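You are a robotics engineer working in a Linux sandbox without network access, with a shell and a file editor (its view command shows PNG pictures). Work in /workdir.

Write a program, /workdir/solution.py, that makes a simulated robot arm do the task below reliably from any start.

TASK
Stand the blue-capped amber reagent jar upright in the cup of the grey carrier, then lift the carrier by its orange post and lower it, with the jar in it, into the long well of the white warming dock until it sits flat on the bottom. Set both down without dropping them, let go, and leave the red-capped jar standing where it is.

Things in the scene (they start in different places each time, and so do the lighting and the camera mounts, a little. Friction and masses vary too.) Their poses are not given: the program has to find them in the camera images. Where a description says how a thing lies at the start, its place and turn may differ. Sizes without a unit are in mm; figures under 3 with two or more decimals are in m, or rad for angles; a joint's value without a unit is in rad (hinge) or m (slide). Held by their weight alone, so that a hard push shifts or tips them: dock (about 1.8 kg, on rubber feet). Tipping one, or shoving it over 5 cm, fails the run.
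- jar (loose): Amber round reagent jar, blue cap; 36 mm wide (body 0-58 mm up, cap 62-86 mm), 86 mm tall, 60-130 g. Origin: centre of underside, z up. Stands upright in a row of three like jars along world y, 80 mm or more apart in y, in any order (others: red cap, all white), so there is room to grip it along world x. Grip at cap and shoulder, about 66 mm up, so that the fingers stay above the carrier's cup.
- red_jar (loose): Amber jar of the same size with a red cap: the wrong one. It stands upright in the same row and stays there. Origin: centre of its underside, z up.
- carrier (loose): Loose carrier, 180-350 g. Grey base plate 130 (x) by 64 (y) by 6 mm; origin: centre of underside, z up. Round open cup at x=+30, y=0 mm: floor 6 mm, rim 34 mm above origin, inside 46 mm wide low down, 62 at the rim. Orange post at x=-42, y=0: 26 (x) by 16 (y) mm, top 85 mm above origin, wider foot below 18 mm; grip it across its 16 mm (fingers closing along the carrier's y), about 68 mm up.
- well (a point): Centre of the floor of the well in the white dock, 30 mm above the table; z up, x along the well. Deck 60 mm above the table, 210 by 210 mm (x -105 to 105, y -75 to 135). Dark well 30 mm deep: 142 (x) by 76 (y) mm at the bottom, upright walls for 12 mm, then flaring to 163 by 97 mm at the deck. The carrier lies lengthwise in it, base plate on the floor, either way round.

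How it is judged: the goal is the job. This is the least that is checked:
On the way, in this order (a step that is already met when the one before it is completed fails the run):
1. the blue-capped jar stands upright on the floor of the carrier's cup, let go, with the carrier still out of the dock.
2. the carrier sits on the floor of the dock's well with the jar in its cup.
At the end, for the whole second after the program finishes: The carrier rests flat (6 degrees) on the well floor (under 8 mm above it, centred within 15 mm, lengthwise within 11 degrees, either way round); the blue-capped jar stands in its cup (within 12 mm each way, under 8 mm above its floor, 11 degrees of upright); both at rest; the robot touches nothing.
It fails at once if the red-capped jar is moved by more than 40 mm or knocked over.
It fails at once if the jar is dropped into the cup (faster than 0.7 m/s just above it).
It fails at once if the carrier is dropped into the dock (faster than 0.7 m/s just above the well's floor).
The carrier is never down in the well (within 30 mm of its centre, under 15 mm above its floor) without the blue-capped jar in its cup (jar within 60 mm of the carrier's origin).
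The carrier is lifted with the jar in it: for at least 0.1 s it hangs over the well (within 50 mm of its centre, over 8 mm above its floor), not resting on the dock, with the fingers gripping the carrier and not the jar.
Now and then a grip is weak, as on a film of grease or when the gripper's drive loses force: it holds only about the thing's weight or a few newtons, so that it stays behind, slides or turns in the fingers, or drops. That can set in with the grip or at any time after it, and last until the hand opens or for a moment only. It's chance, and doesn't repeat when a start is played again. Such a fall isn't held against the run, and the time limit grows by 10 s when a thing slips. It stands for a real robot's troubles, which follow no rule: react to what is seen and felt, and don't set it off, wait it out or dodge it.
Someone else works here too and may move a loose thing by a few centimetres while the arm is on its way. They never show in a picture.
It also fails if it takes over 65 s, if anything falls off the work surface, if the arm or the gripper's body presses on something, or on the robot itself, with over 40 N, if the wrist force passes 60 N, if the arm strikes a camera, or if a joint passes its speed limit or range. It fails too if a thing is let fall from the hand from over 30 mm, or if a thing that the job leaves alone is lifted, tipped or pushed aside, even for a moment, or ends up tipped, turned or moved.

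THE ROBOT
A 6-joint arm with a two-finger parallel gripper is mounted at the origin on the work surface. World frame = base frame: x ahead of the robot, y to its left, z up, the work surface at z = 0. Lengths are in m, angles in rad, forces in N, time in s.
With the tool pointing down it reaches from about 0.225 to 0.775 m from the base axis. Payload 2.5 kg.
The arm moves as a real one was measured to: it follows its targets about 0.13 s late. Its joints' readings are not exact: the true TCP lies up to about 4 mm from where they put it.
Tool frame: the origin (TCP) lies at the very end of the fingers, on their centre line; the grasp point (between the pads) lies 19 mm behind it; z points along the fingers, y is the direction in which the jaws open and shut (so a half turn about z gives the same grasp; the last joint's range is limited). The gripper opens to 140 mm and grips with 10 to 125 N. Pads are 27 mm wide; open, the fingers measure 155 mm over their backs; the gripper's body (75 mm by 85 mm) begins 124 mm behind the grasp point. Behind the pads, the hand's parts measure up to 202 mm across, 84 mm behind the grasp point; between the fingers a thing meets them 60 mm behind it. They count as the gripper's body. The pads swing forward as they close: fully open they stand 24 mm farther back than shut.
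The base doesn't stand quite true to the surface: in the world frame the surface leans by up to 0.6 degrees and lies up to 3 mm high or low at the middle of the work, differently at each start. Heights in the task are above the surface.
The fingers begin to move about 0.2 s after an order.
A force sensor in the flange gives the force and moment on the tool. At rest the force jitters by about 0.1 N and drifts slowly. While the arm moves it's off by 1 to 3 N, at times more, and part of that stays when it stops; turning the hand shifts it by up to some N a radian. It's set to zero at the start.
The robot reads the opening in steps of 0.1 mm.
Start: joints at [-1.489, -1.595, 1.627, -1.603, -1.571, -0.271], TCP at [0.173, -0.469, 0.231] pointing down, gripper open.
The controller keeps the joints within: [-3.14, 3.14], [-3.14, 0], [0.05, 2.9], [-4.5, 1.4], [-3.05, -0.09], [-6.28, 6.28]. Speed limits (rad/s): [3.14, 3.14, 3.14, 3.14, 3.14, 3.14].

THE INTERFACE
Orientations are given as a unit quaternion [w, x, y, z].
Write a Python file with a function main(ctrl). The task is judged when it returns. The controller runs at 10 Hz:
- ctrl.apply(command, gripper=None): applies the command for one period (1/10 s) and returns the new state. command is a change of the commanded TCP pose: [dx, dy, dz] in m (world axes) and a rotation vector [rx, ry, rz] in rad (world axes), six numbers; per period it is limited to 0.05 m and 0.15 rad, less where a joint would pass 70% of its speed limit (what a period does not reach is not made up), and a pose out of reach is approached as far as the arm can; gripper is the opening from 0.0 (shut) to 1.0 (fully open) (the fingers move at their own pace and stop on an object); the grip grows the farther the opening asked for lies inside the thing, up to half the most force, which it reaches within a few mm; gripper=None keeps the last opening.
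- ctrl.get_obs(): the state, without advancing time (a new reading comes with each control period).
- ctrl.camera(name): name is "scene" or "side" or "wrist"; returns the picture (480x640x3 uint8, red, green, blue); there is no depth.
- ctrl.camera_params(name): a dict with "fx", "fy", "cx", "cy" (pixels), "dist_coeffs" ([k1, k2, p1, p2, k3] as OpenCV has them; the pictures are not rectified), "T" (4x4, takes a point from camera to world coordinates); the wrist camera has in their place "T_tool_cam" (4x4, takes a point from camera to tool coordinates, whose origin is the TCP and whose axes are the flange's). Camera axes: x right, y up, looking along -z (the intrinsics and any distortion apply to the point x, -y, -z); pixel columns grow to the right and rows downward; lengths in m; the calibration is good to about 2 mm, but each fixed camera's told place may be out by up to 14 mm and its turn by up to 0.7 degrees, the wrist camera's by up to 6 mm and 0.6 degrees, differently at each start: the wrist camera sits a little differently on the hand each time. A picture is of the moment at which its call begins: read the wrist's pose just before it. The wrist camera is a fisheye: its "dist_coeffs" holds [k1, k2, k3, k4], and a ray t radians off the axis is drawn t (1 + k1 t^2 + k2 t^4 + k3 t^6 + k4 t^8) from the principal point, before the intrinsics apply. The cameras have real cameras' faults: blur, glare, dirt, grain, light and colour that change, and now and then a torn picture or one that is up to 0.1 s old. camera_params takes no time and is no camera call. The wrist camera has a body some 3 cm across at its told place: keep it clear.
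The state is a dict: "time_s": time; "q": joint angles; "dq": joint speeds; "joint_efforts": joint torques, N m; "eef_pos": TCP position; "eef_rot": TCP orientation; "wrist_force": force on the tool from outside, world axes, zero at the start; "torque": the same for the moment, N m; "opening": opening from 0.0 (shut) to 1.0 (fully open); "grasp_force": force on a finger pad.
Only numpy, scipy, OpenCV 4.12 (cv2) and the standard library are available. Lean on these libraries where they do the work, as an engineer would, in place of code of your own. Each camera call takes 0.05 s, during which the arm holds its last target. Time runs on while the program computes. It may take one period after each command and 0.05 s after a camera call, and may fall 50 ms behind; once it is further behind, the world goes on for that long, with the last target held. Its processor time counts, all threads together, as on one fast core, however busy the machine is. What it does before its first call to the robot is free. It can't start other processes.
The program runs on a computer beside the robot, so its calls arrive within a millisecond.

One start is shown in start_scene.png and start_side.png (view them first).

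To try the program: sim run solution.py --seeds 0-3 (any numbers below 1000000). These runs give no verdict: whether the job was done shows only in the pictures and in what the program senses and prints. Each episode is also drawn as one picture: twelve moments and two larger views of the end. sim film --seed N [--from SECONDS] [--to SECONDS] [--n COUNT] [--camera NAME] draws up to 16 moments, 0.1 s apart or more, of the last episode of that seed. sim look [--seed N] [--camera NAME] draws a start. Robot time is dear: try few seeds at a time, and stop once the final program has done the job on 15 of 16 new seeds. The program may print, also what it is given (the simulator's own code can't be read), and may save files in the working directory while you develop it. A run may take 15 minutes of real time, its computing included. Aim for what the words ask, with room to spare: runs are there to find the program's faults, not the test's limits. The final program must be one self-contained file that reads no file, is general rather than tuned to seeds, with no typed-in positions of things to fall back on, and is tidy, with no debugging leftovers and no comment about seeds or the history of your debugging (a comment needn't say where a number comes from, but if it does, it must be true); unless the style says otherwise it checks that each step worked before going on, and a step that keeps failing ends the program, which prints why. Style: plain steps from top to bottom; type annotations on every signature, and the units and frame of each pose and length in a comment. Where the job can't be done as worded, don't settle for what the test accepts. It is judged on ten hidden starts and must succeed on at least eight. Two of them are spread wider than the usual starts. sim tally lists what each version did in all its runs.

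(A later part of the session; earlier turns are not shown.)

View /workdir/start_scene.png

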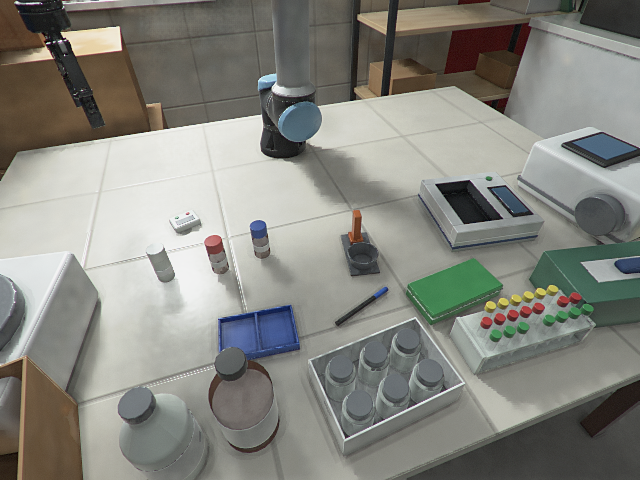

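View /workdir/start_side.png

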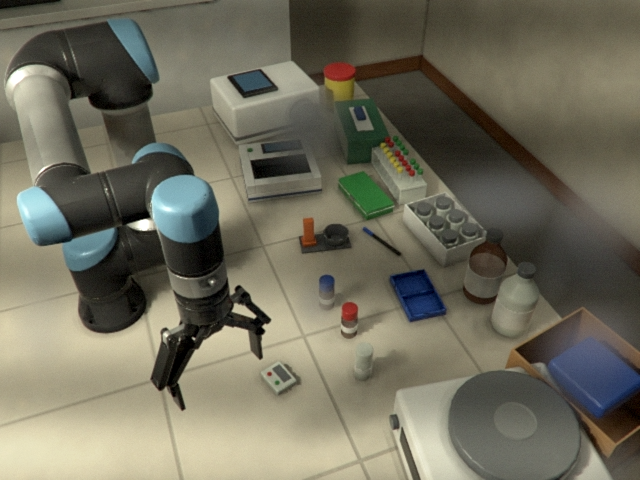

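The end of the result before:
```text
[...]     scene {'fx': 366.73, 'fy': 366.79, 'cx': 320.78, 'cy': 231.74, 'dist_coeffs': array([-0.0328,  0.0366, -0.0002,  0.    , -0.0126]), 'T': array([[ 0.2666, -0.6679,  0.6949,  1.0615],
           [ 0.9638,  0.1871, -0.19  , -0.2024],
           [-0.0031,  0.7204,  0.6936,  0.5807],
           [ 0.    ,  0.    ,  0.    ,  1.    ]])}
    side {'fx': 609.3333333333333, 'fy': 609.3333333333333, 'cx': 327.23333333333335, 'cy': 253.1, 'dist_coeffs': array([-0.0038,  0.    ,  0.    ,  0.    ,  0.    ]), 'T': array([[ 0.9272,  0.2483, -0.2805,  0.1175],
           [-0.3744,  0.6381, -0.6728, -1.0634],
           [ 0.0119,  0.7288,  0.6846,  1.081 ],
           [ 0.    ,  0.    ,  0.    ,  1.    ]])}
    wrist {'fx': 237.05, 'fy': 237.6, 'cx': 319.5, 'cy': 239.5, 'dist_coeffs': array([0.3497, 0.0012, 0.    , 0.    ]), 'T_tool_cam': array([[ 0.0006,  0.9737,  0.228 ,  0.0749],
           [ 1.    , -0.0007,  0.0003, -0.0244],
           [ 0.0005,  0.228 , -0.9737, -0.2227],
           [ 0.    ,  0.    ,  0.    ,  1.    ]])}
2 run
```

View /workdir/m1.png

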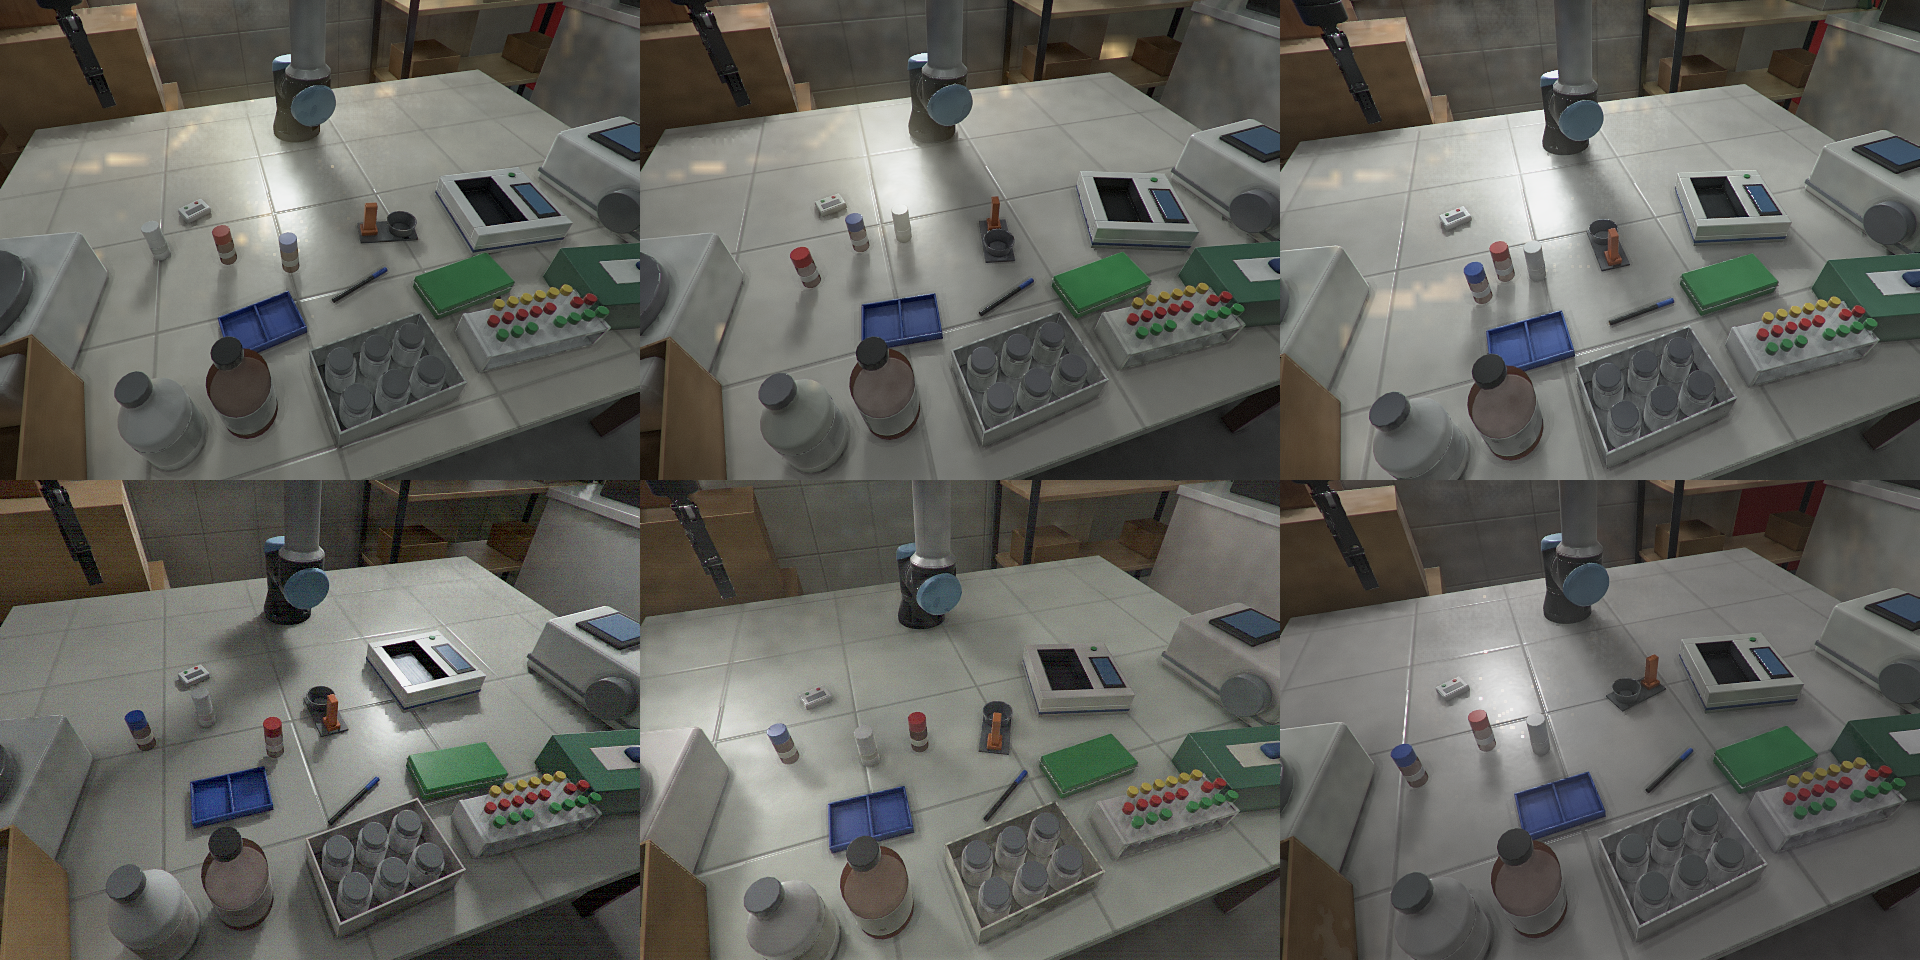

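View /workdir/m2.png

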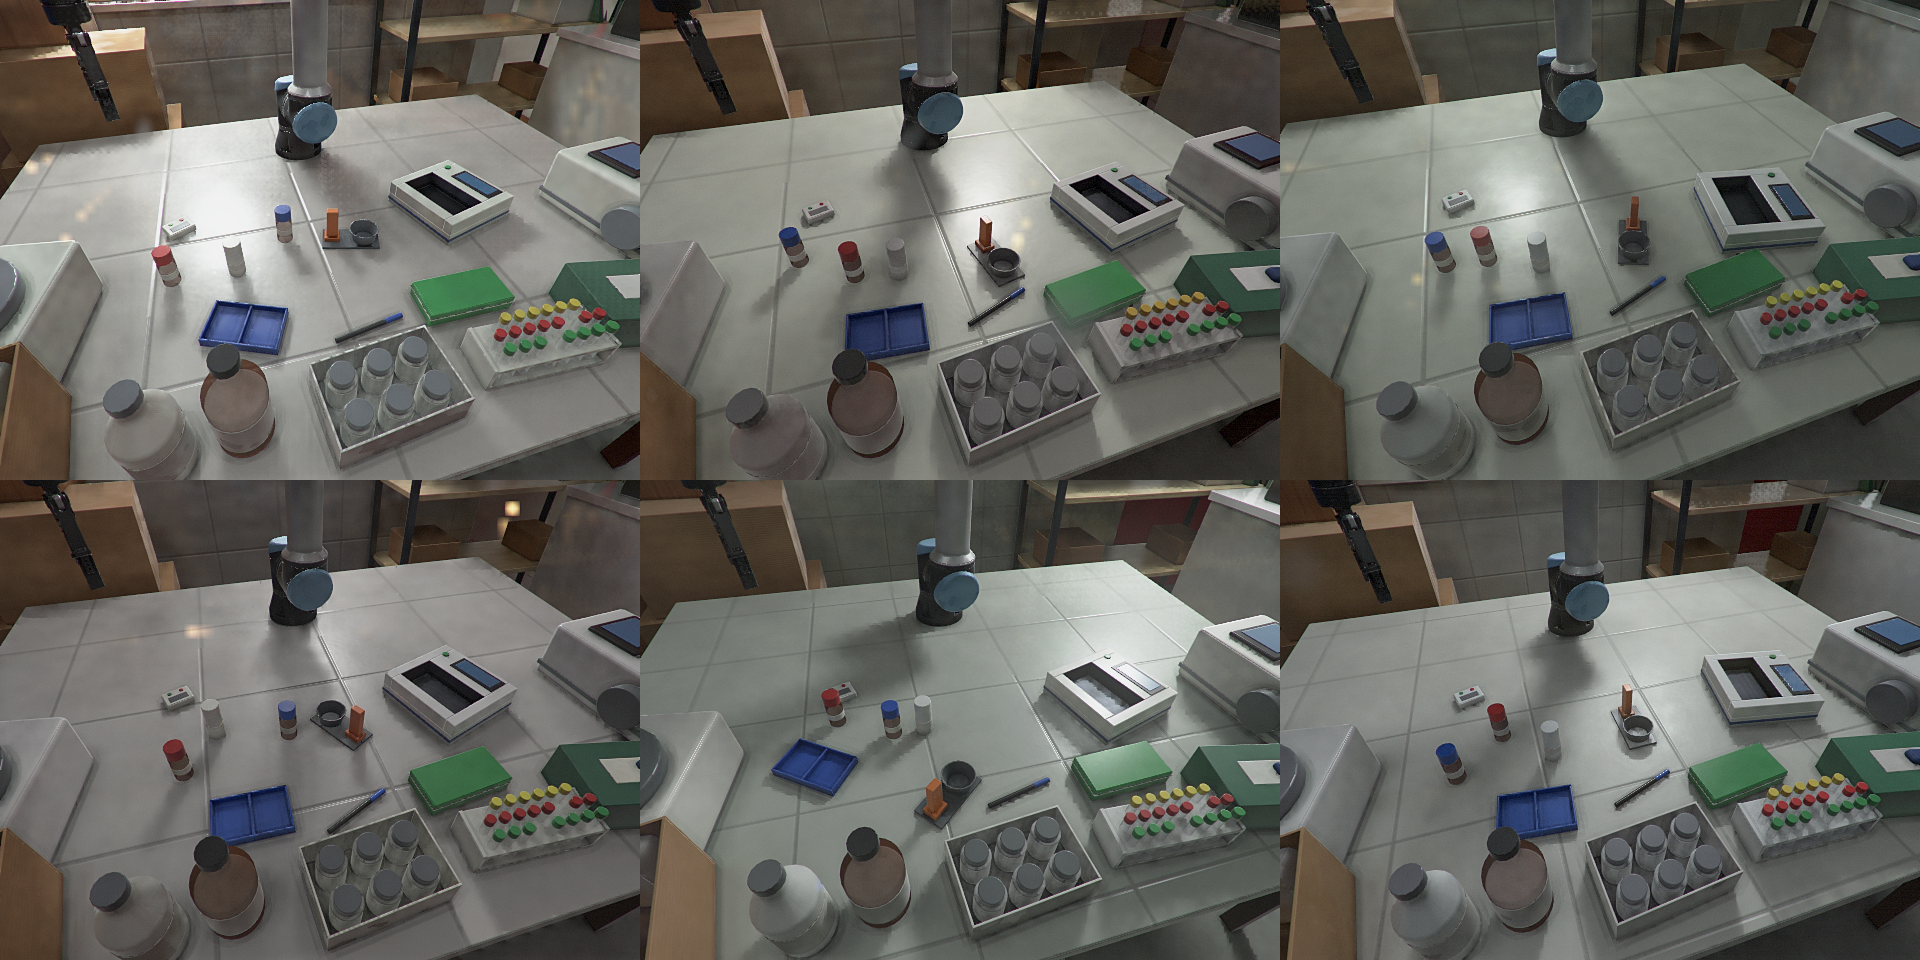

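```bash
cd /workdir; mkdir -p data; cat > p1.py <<'E'
import numpy as np, pickle, os
from scipy.spatial.transform import Rotation as R
np.set_printoptions(precision=4,suppress=True,linewidth=200)
def main(ctrl):
    o=ctrl.get_obs(); P={n:ctrl.camera_params(n) for n in ['scene','side','wrist']}
    shots=[];log=[]
    st={'p':o['eef_pos'].copy(),'yaw':None}
    M=R.from_quat(o['eef_rot'],scalar_first=True).as_matrix(); st['yaw']=np.arctan2(M[1,0],M[0,0])
    def shot(n):
        o=ctrl.get_obs(); shots.append((n,o,ctrl.camera(n)))
    def move(p,yaw,g=None):
        p=np.array(p);d=p-st['p'];dy=yaw-st['yaw']
        n=int(max(np.linalg.norm(d)/0.025,abs(dy)/0.09,5))+1
        s=np.diff((1-np.cos(np.linspace(0,np.pi,n+1)))/2)
        for k in list(s)+[0]*5:
            o=ctrl.apply(np.r_[d*k,0,0,dy*k],g); st['p']=st['p']+d*k; log.append((st['p'].copy(),o))
        st['yaw']=yaw
        print(o['time_s'],[np.round(1000*np.linalg.norm(l[1]['eef_pos']-p),2) for l in log[-6:]],o['eef_pos']-p,o['wrist_force'],o['opening'],o['q'])
        shot('wrist')
    for n in P: shot(n)
    move([.38,-.2,.25],0,0.6)
    move([.38,.05,.25],0)
    move([.33,.3,.17],0)
    shot('scene');shot('side')
    move([.40,.25,.17],np.pi/2,0.0)
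    move([.46,.0,.14],np.pi/2,0.5)
    move([.46,-.25,.14],np.pi/2)
    k=len(os.listdir('data'))
    pickle.dump((P,shots,log),open('data/s_%.4f.pkl'%P['scene']['T'][0,3],'wb'))
    print(P['scene']['T'][0,3])
E
sim run p1.py --seeds 1-2; sim run p1.py --seeds 12 | tail -3;  sim run p1.py --seeds 5 | tail -3; ls data
```

```text
seed 1: ran (12.45 s)
  peaks (forces smoothed over 0.04 s; joint_speed as a share of its limit): {'wrist_N': 1.38, 'joint_speed': 0.47}
  printed:
    2.05 [np.float64(9.67), np.float64(2.67), np.float64(0.57), np.float64(0.13), np.float64(0.04), np.float64(0.04)] [-0.  0. -0.] [0.8621 4.196  0.1949] 0.6001285714285715 [-0.8018 -1.7692  1.733  -1.5345 -1.5708 -0.8018]
    3.7 [np.float64(11.32), np.float64(3.14), np.float64(0.66), np.float64(0.14), np.float64(0.04), np.float64(0.02)] [-0. -0. -0.] [ 1.8014  4.6446 -0.207 ] 0.6001285714285715 [-0.2263 -1.8866  1.8179 -1.5021 -1.5708 -0.2263]
    5.35 [np.float64(12.25), np.float64(3.42), np.float64(0.77), np.float64(0.17), np.float64(0.03), np.float64(0.03)] [-0. -0. -0.] [1.8716 4.7533 0.7245] 0.6001285714285715 [ 0.4326 -1.7133  1.8924 -1.7498 -1.5708  0.4326]
    7.8 [np.float64(1.51), np.float64(0.41), np.float64(0.1), np.float64(0.03), np.float64(0.02), np.float64(0.02)] [-0.  0.  0.] [-3.9925  7.4654  0.457 ] 0.0 [ 0.2706 -1.6483  1.8352 -1.7577 -1.5708 -1.3002]
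    9.45 [np.float64(11.74), np.float64(3.23), np.float64(0.73), np.float64(0.15), np.float64(0.04), np.float64(0.04)] [-0. -0.  0.] [-3.2909  7.4743  0.5544] 0.49997142857142857 [-0.2956 -1.6612  1.9254 -1.835  -1.5708 -1.8664]
    11.1 [np.float64(11.33), np.float64(3.06), np.float64(0.64), np.float64(0.13), np.float64(0.03), np.float64(0.04)] [-0.  0. -0.] [-2.3102  7.7621  0.0994] 0.49997142857142857 [-0.7567 -1.505   1.7715 -1.8372 -1.5708 -2.3274]
    1.0566765375892544
seed 2: ran (12.35 s)
  peaks (forces smoothed over 0.04 s; joint_speed as a share of its limit): {'wrist_N': 1.53, 'joint_speed': 0.47}; upsets: ['jar was moved 19 mm at 9.9 s']
  printed:
    2.05 [np.float64(9.71), np.float64(2.69), np.float64(0.6), np.float64(0.14), np.float64(0.08), np.float64(0.07)] [-0. -0.  0.] [-0.4608  0.7325 -0.7393] 0.6001285714285715 [-0.8019 -1.7692  1.7329 -1.5345 -1.5708 -0.8018]
    3.7 [np.float64(11.37), np.float64(3.2), np.float64(0.71), np.float64(0.2), np.float64(0.05), np.float64(0.03)] [-0.  0.  0.] [0.4099 0.2497 0.4191] 0.6001285714285715 [-0.2264 -1.8866  1.8179 -1.5021 -1.5707 -0.2265]
    5.35 [np.float64(12.29), np.float64(3.43), np.float64(0.79), np.float64(0.21), np.float64(0.07), np.float64(0.06)] [-0. -0.  0.] [-0.1182  0.811   0.2386] 0.6001285714285715 [ 0.4326 -1.7134  1.8924 -1.7497 -1.5708  0.4325]
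    7.8 [np.float64(1.5), np.float64(0.4), np.float64(0.09), np.float64(0.05), np.float64(0.03), np.float64(0.06)] [-0.     -0.      0.0001] [-2.8595  1.6356 -0.3553] 0.0 [ 0.2705 -1.6484  1.8352 -1.7576 -1.5708 -1.3002]
    9.45 [np.float64(11.73), np.float64(3.24), np.float64(0.72), np.float64(0.12), np.float64(0.03), np.float64(0.05)] [-0. -0.  0.] [-2.5301  1.209  -0.4485] 0.49997142857142857 [-0.2957 -1.6612  1.9254 -1.835  -1.5708 -1.8664]
    11.0 [np.float64(13.56), np.float64(3.71), np.float64(0.83), np.float64(0.16), np.float64(0.06), np.float64(0.06)] [-0. -0.  0.] [-1.5459  1.496  -0.284 ] 0.49997142857142857 [-0.7567 -1.505   1.7714 -1.8372 -1.5708 -2.3275]
    1.0615499894271736
seed 1 drawn, picture: /workdir/pics/film_4_1.png
seed 2 drawn, picture: /workdir/pics/film_4_2.png
2 run
    1.0469683022465512
seed 12 drawn, picture: /workdir/pics/film_5_12.png
1 run
    1.0560867111391805
seed 5 drawn, picture: /workdir/pics/film_6_5.png
1 run
s_1.0470.pkl
s_1.0561.pkl
s_1.0567.pkl
s_1.0615.pkl
```

```bash
cd /workdir; python3 -c "
import cv2,numpy as np,pickle,glob
for k,f in enumerate(sorted(glob.glob('data/s_*'))):
    P,s,l=pickle.load(open(f,'rb'))
    I=[x[2][...,::-1] for x in s if x[0]=='wrist'][1:]
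    cv2.imwrite(f'm{k}.png',np.vstack([np.hstack(I[0:3]),np.hstack(I[3:6])]))
print([round(x[1]['opening'],3) for x in l])
"
```

View /workdir/m0.png

View /workdir/m2.png

View /workdir/pics/film_4_2.png

```text
[1.0, 1.0, 0.84, 0.662, 0.6, 0.6, 0.6, 0.6, 0.6, 0.6, 0.6, 0.6, 0.6, 0.6, 0.6, 0.6, 0.6, 0.6, 0.6, 0.6, 0.6, 0.6, 0.6, 0.6, 0.6, 0.6, 0.6, 0.6, 0.6, 0.6, 0.6, 0.6, 0.6, 0.6, 0.6, 0.6, 0.6, 0.6, 0.6, 0.6, 0.6, 0.6, 0.6, 0.6, 0.6, 0.6, 0.6, 0.6, 0.6, 0.6, 0.6, 0.6, 0.6, 0.441, 0.262, 0.083, 0.0, 0.0, 0.0, 0.0, 0.0, 0.0, 0.0, 0.0, 0.0, 0.0, 0.0, 0.0, 0.0, 0.0, 0.0, 0.0, 0.0, 0.0, 0.0, 0.0, 0.16, 0.338, 0.495, 0.5, 0.5, 0.5, 0.5, 0.5, 0.5, 0.5, 0.5, 0.5, 0.5, 0.5, 0.5, 0.5, 0.5, 0.5, 0.5, 0.5, 0.5, 0.5, 0.5, 0.5, 0.5, 0.5, 0.5, 0.5, 0.5]
```

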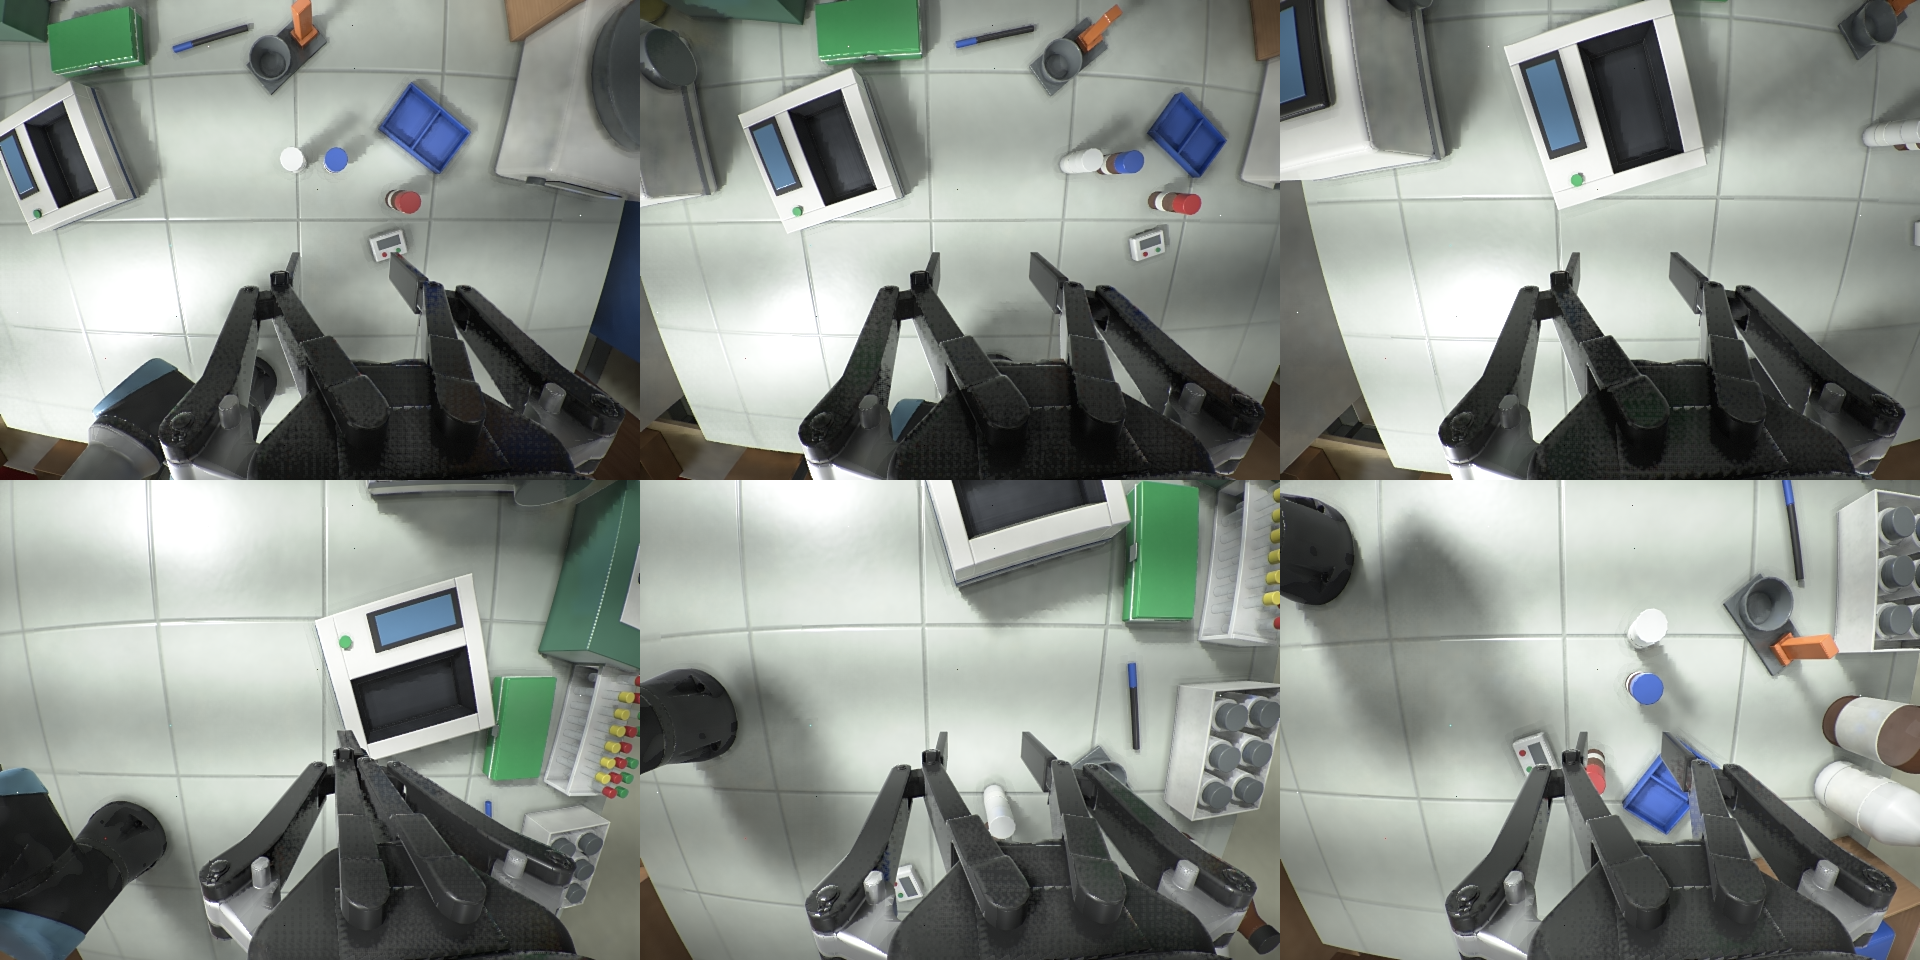

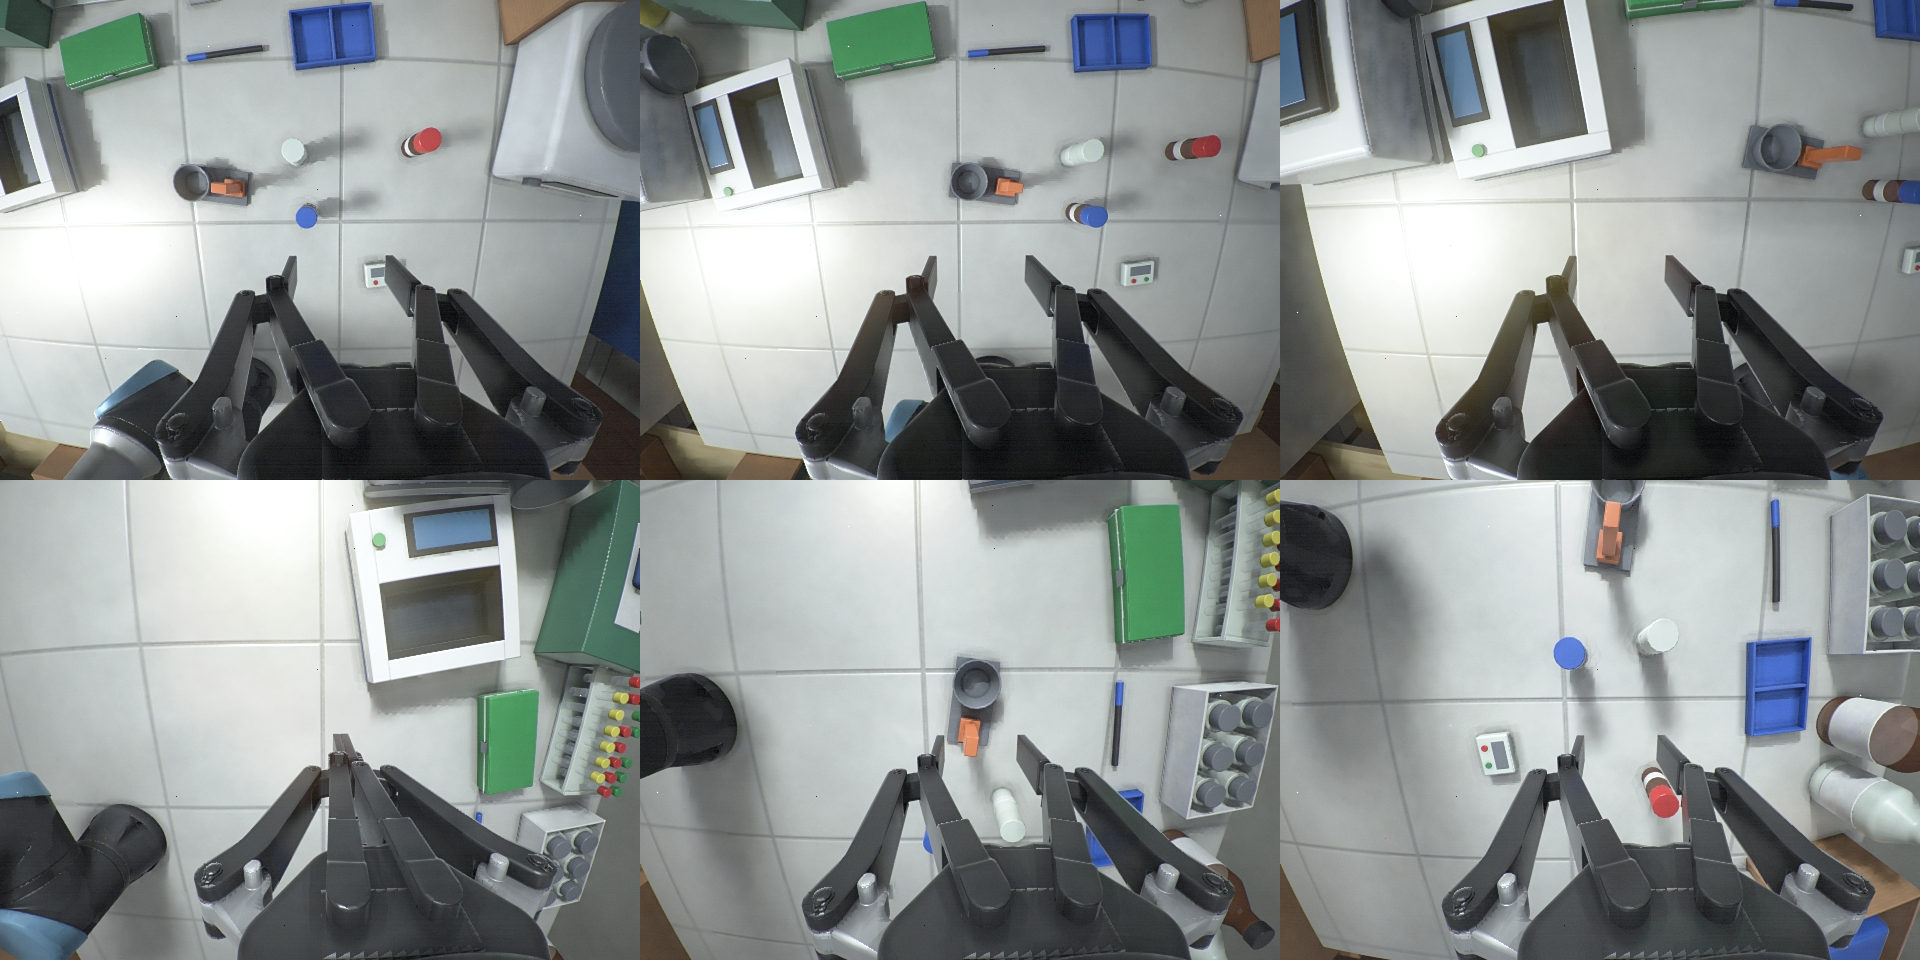

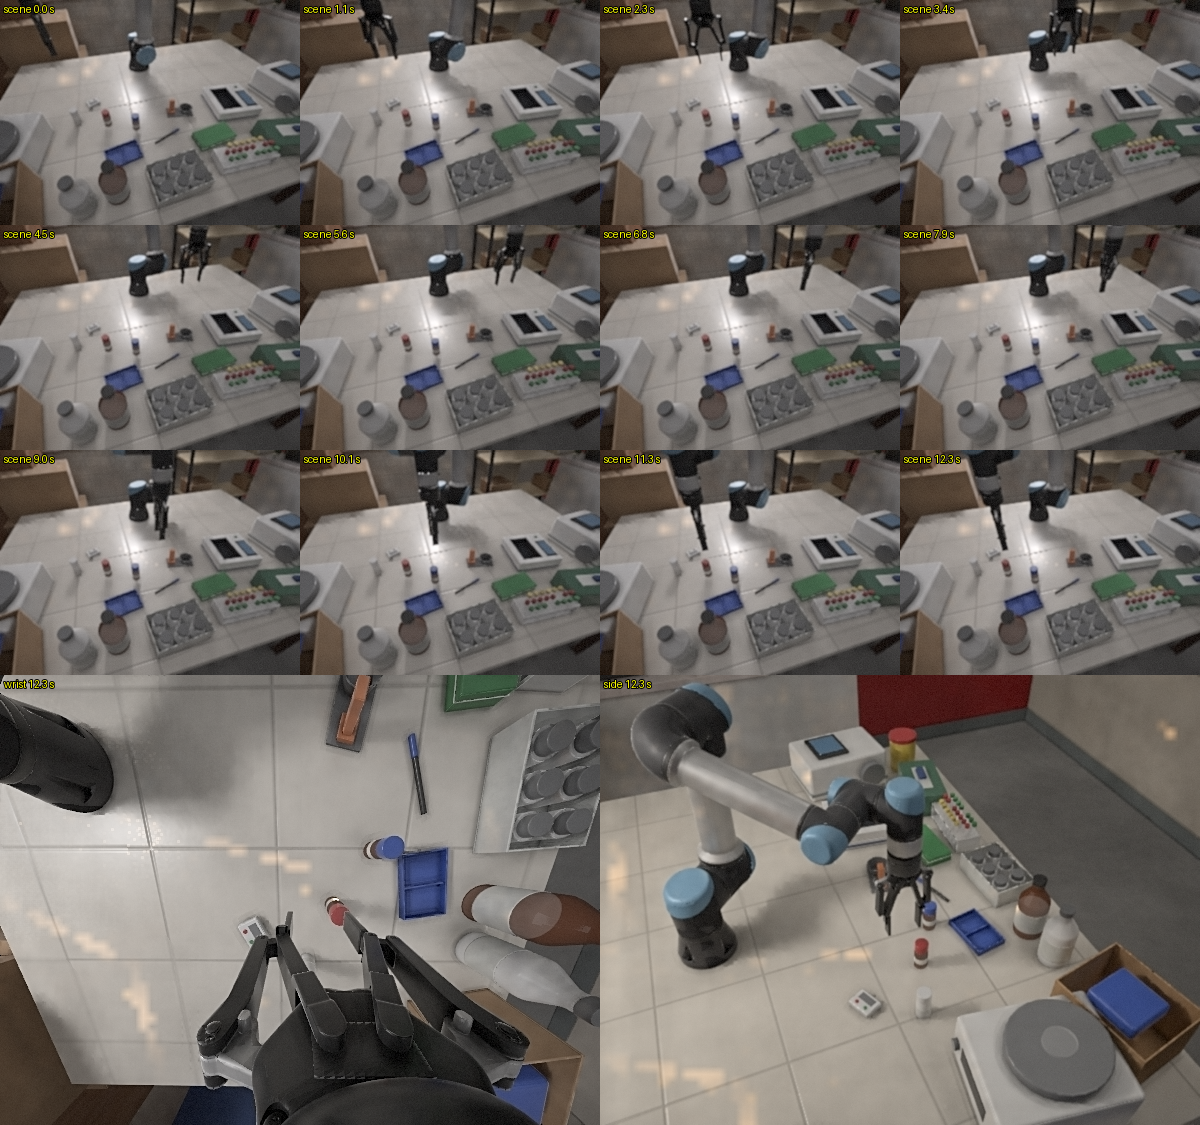

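```bash
cd /workdir; python3 -c "
import cv2,numpy as np,pickle,glob
D=[[x[2][...,::-1] for x in pickle.load(open(f,'rb'))[1] if x[0]=='wrist'] for f in sorted(glob.glob('data/s_*'))]
def c(I,x,y,w,h,s): return cv2.resize(I[y:y+h,x:x+w],None,fx=s,fy=s,interpolation=cv2.INTER_CUBIC)
a=np.hstack([c(D[0][6],330,80,240,160,4),c(D[2][5],220,160,240,160,4)])
b=np.hstack([c(D[0][0],225,230,240,100,4),c(D[2][0],225,230,240,100,4)])
d=np.hstack([c(D[0][2],225,230,240,100,4),c(D[2][4],225,230,240,100,4)])
cv2.imwrite('z.png',np.vstack([a,b,d]))
"
```

View /workdir/z.png

View /workdir/m3.png

View /workdir/m1.png

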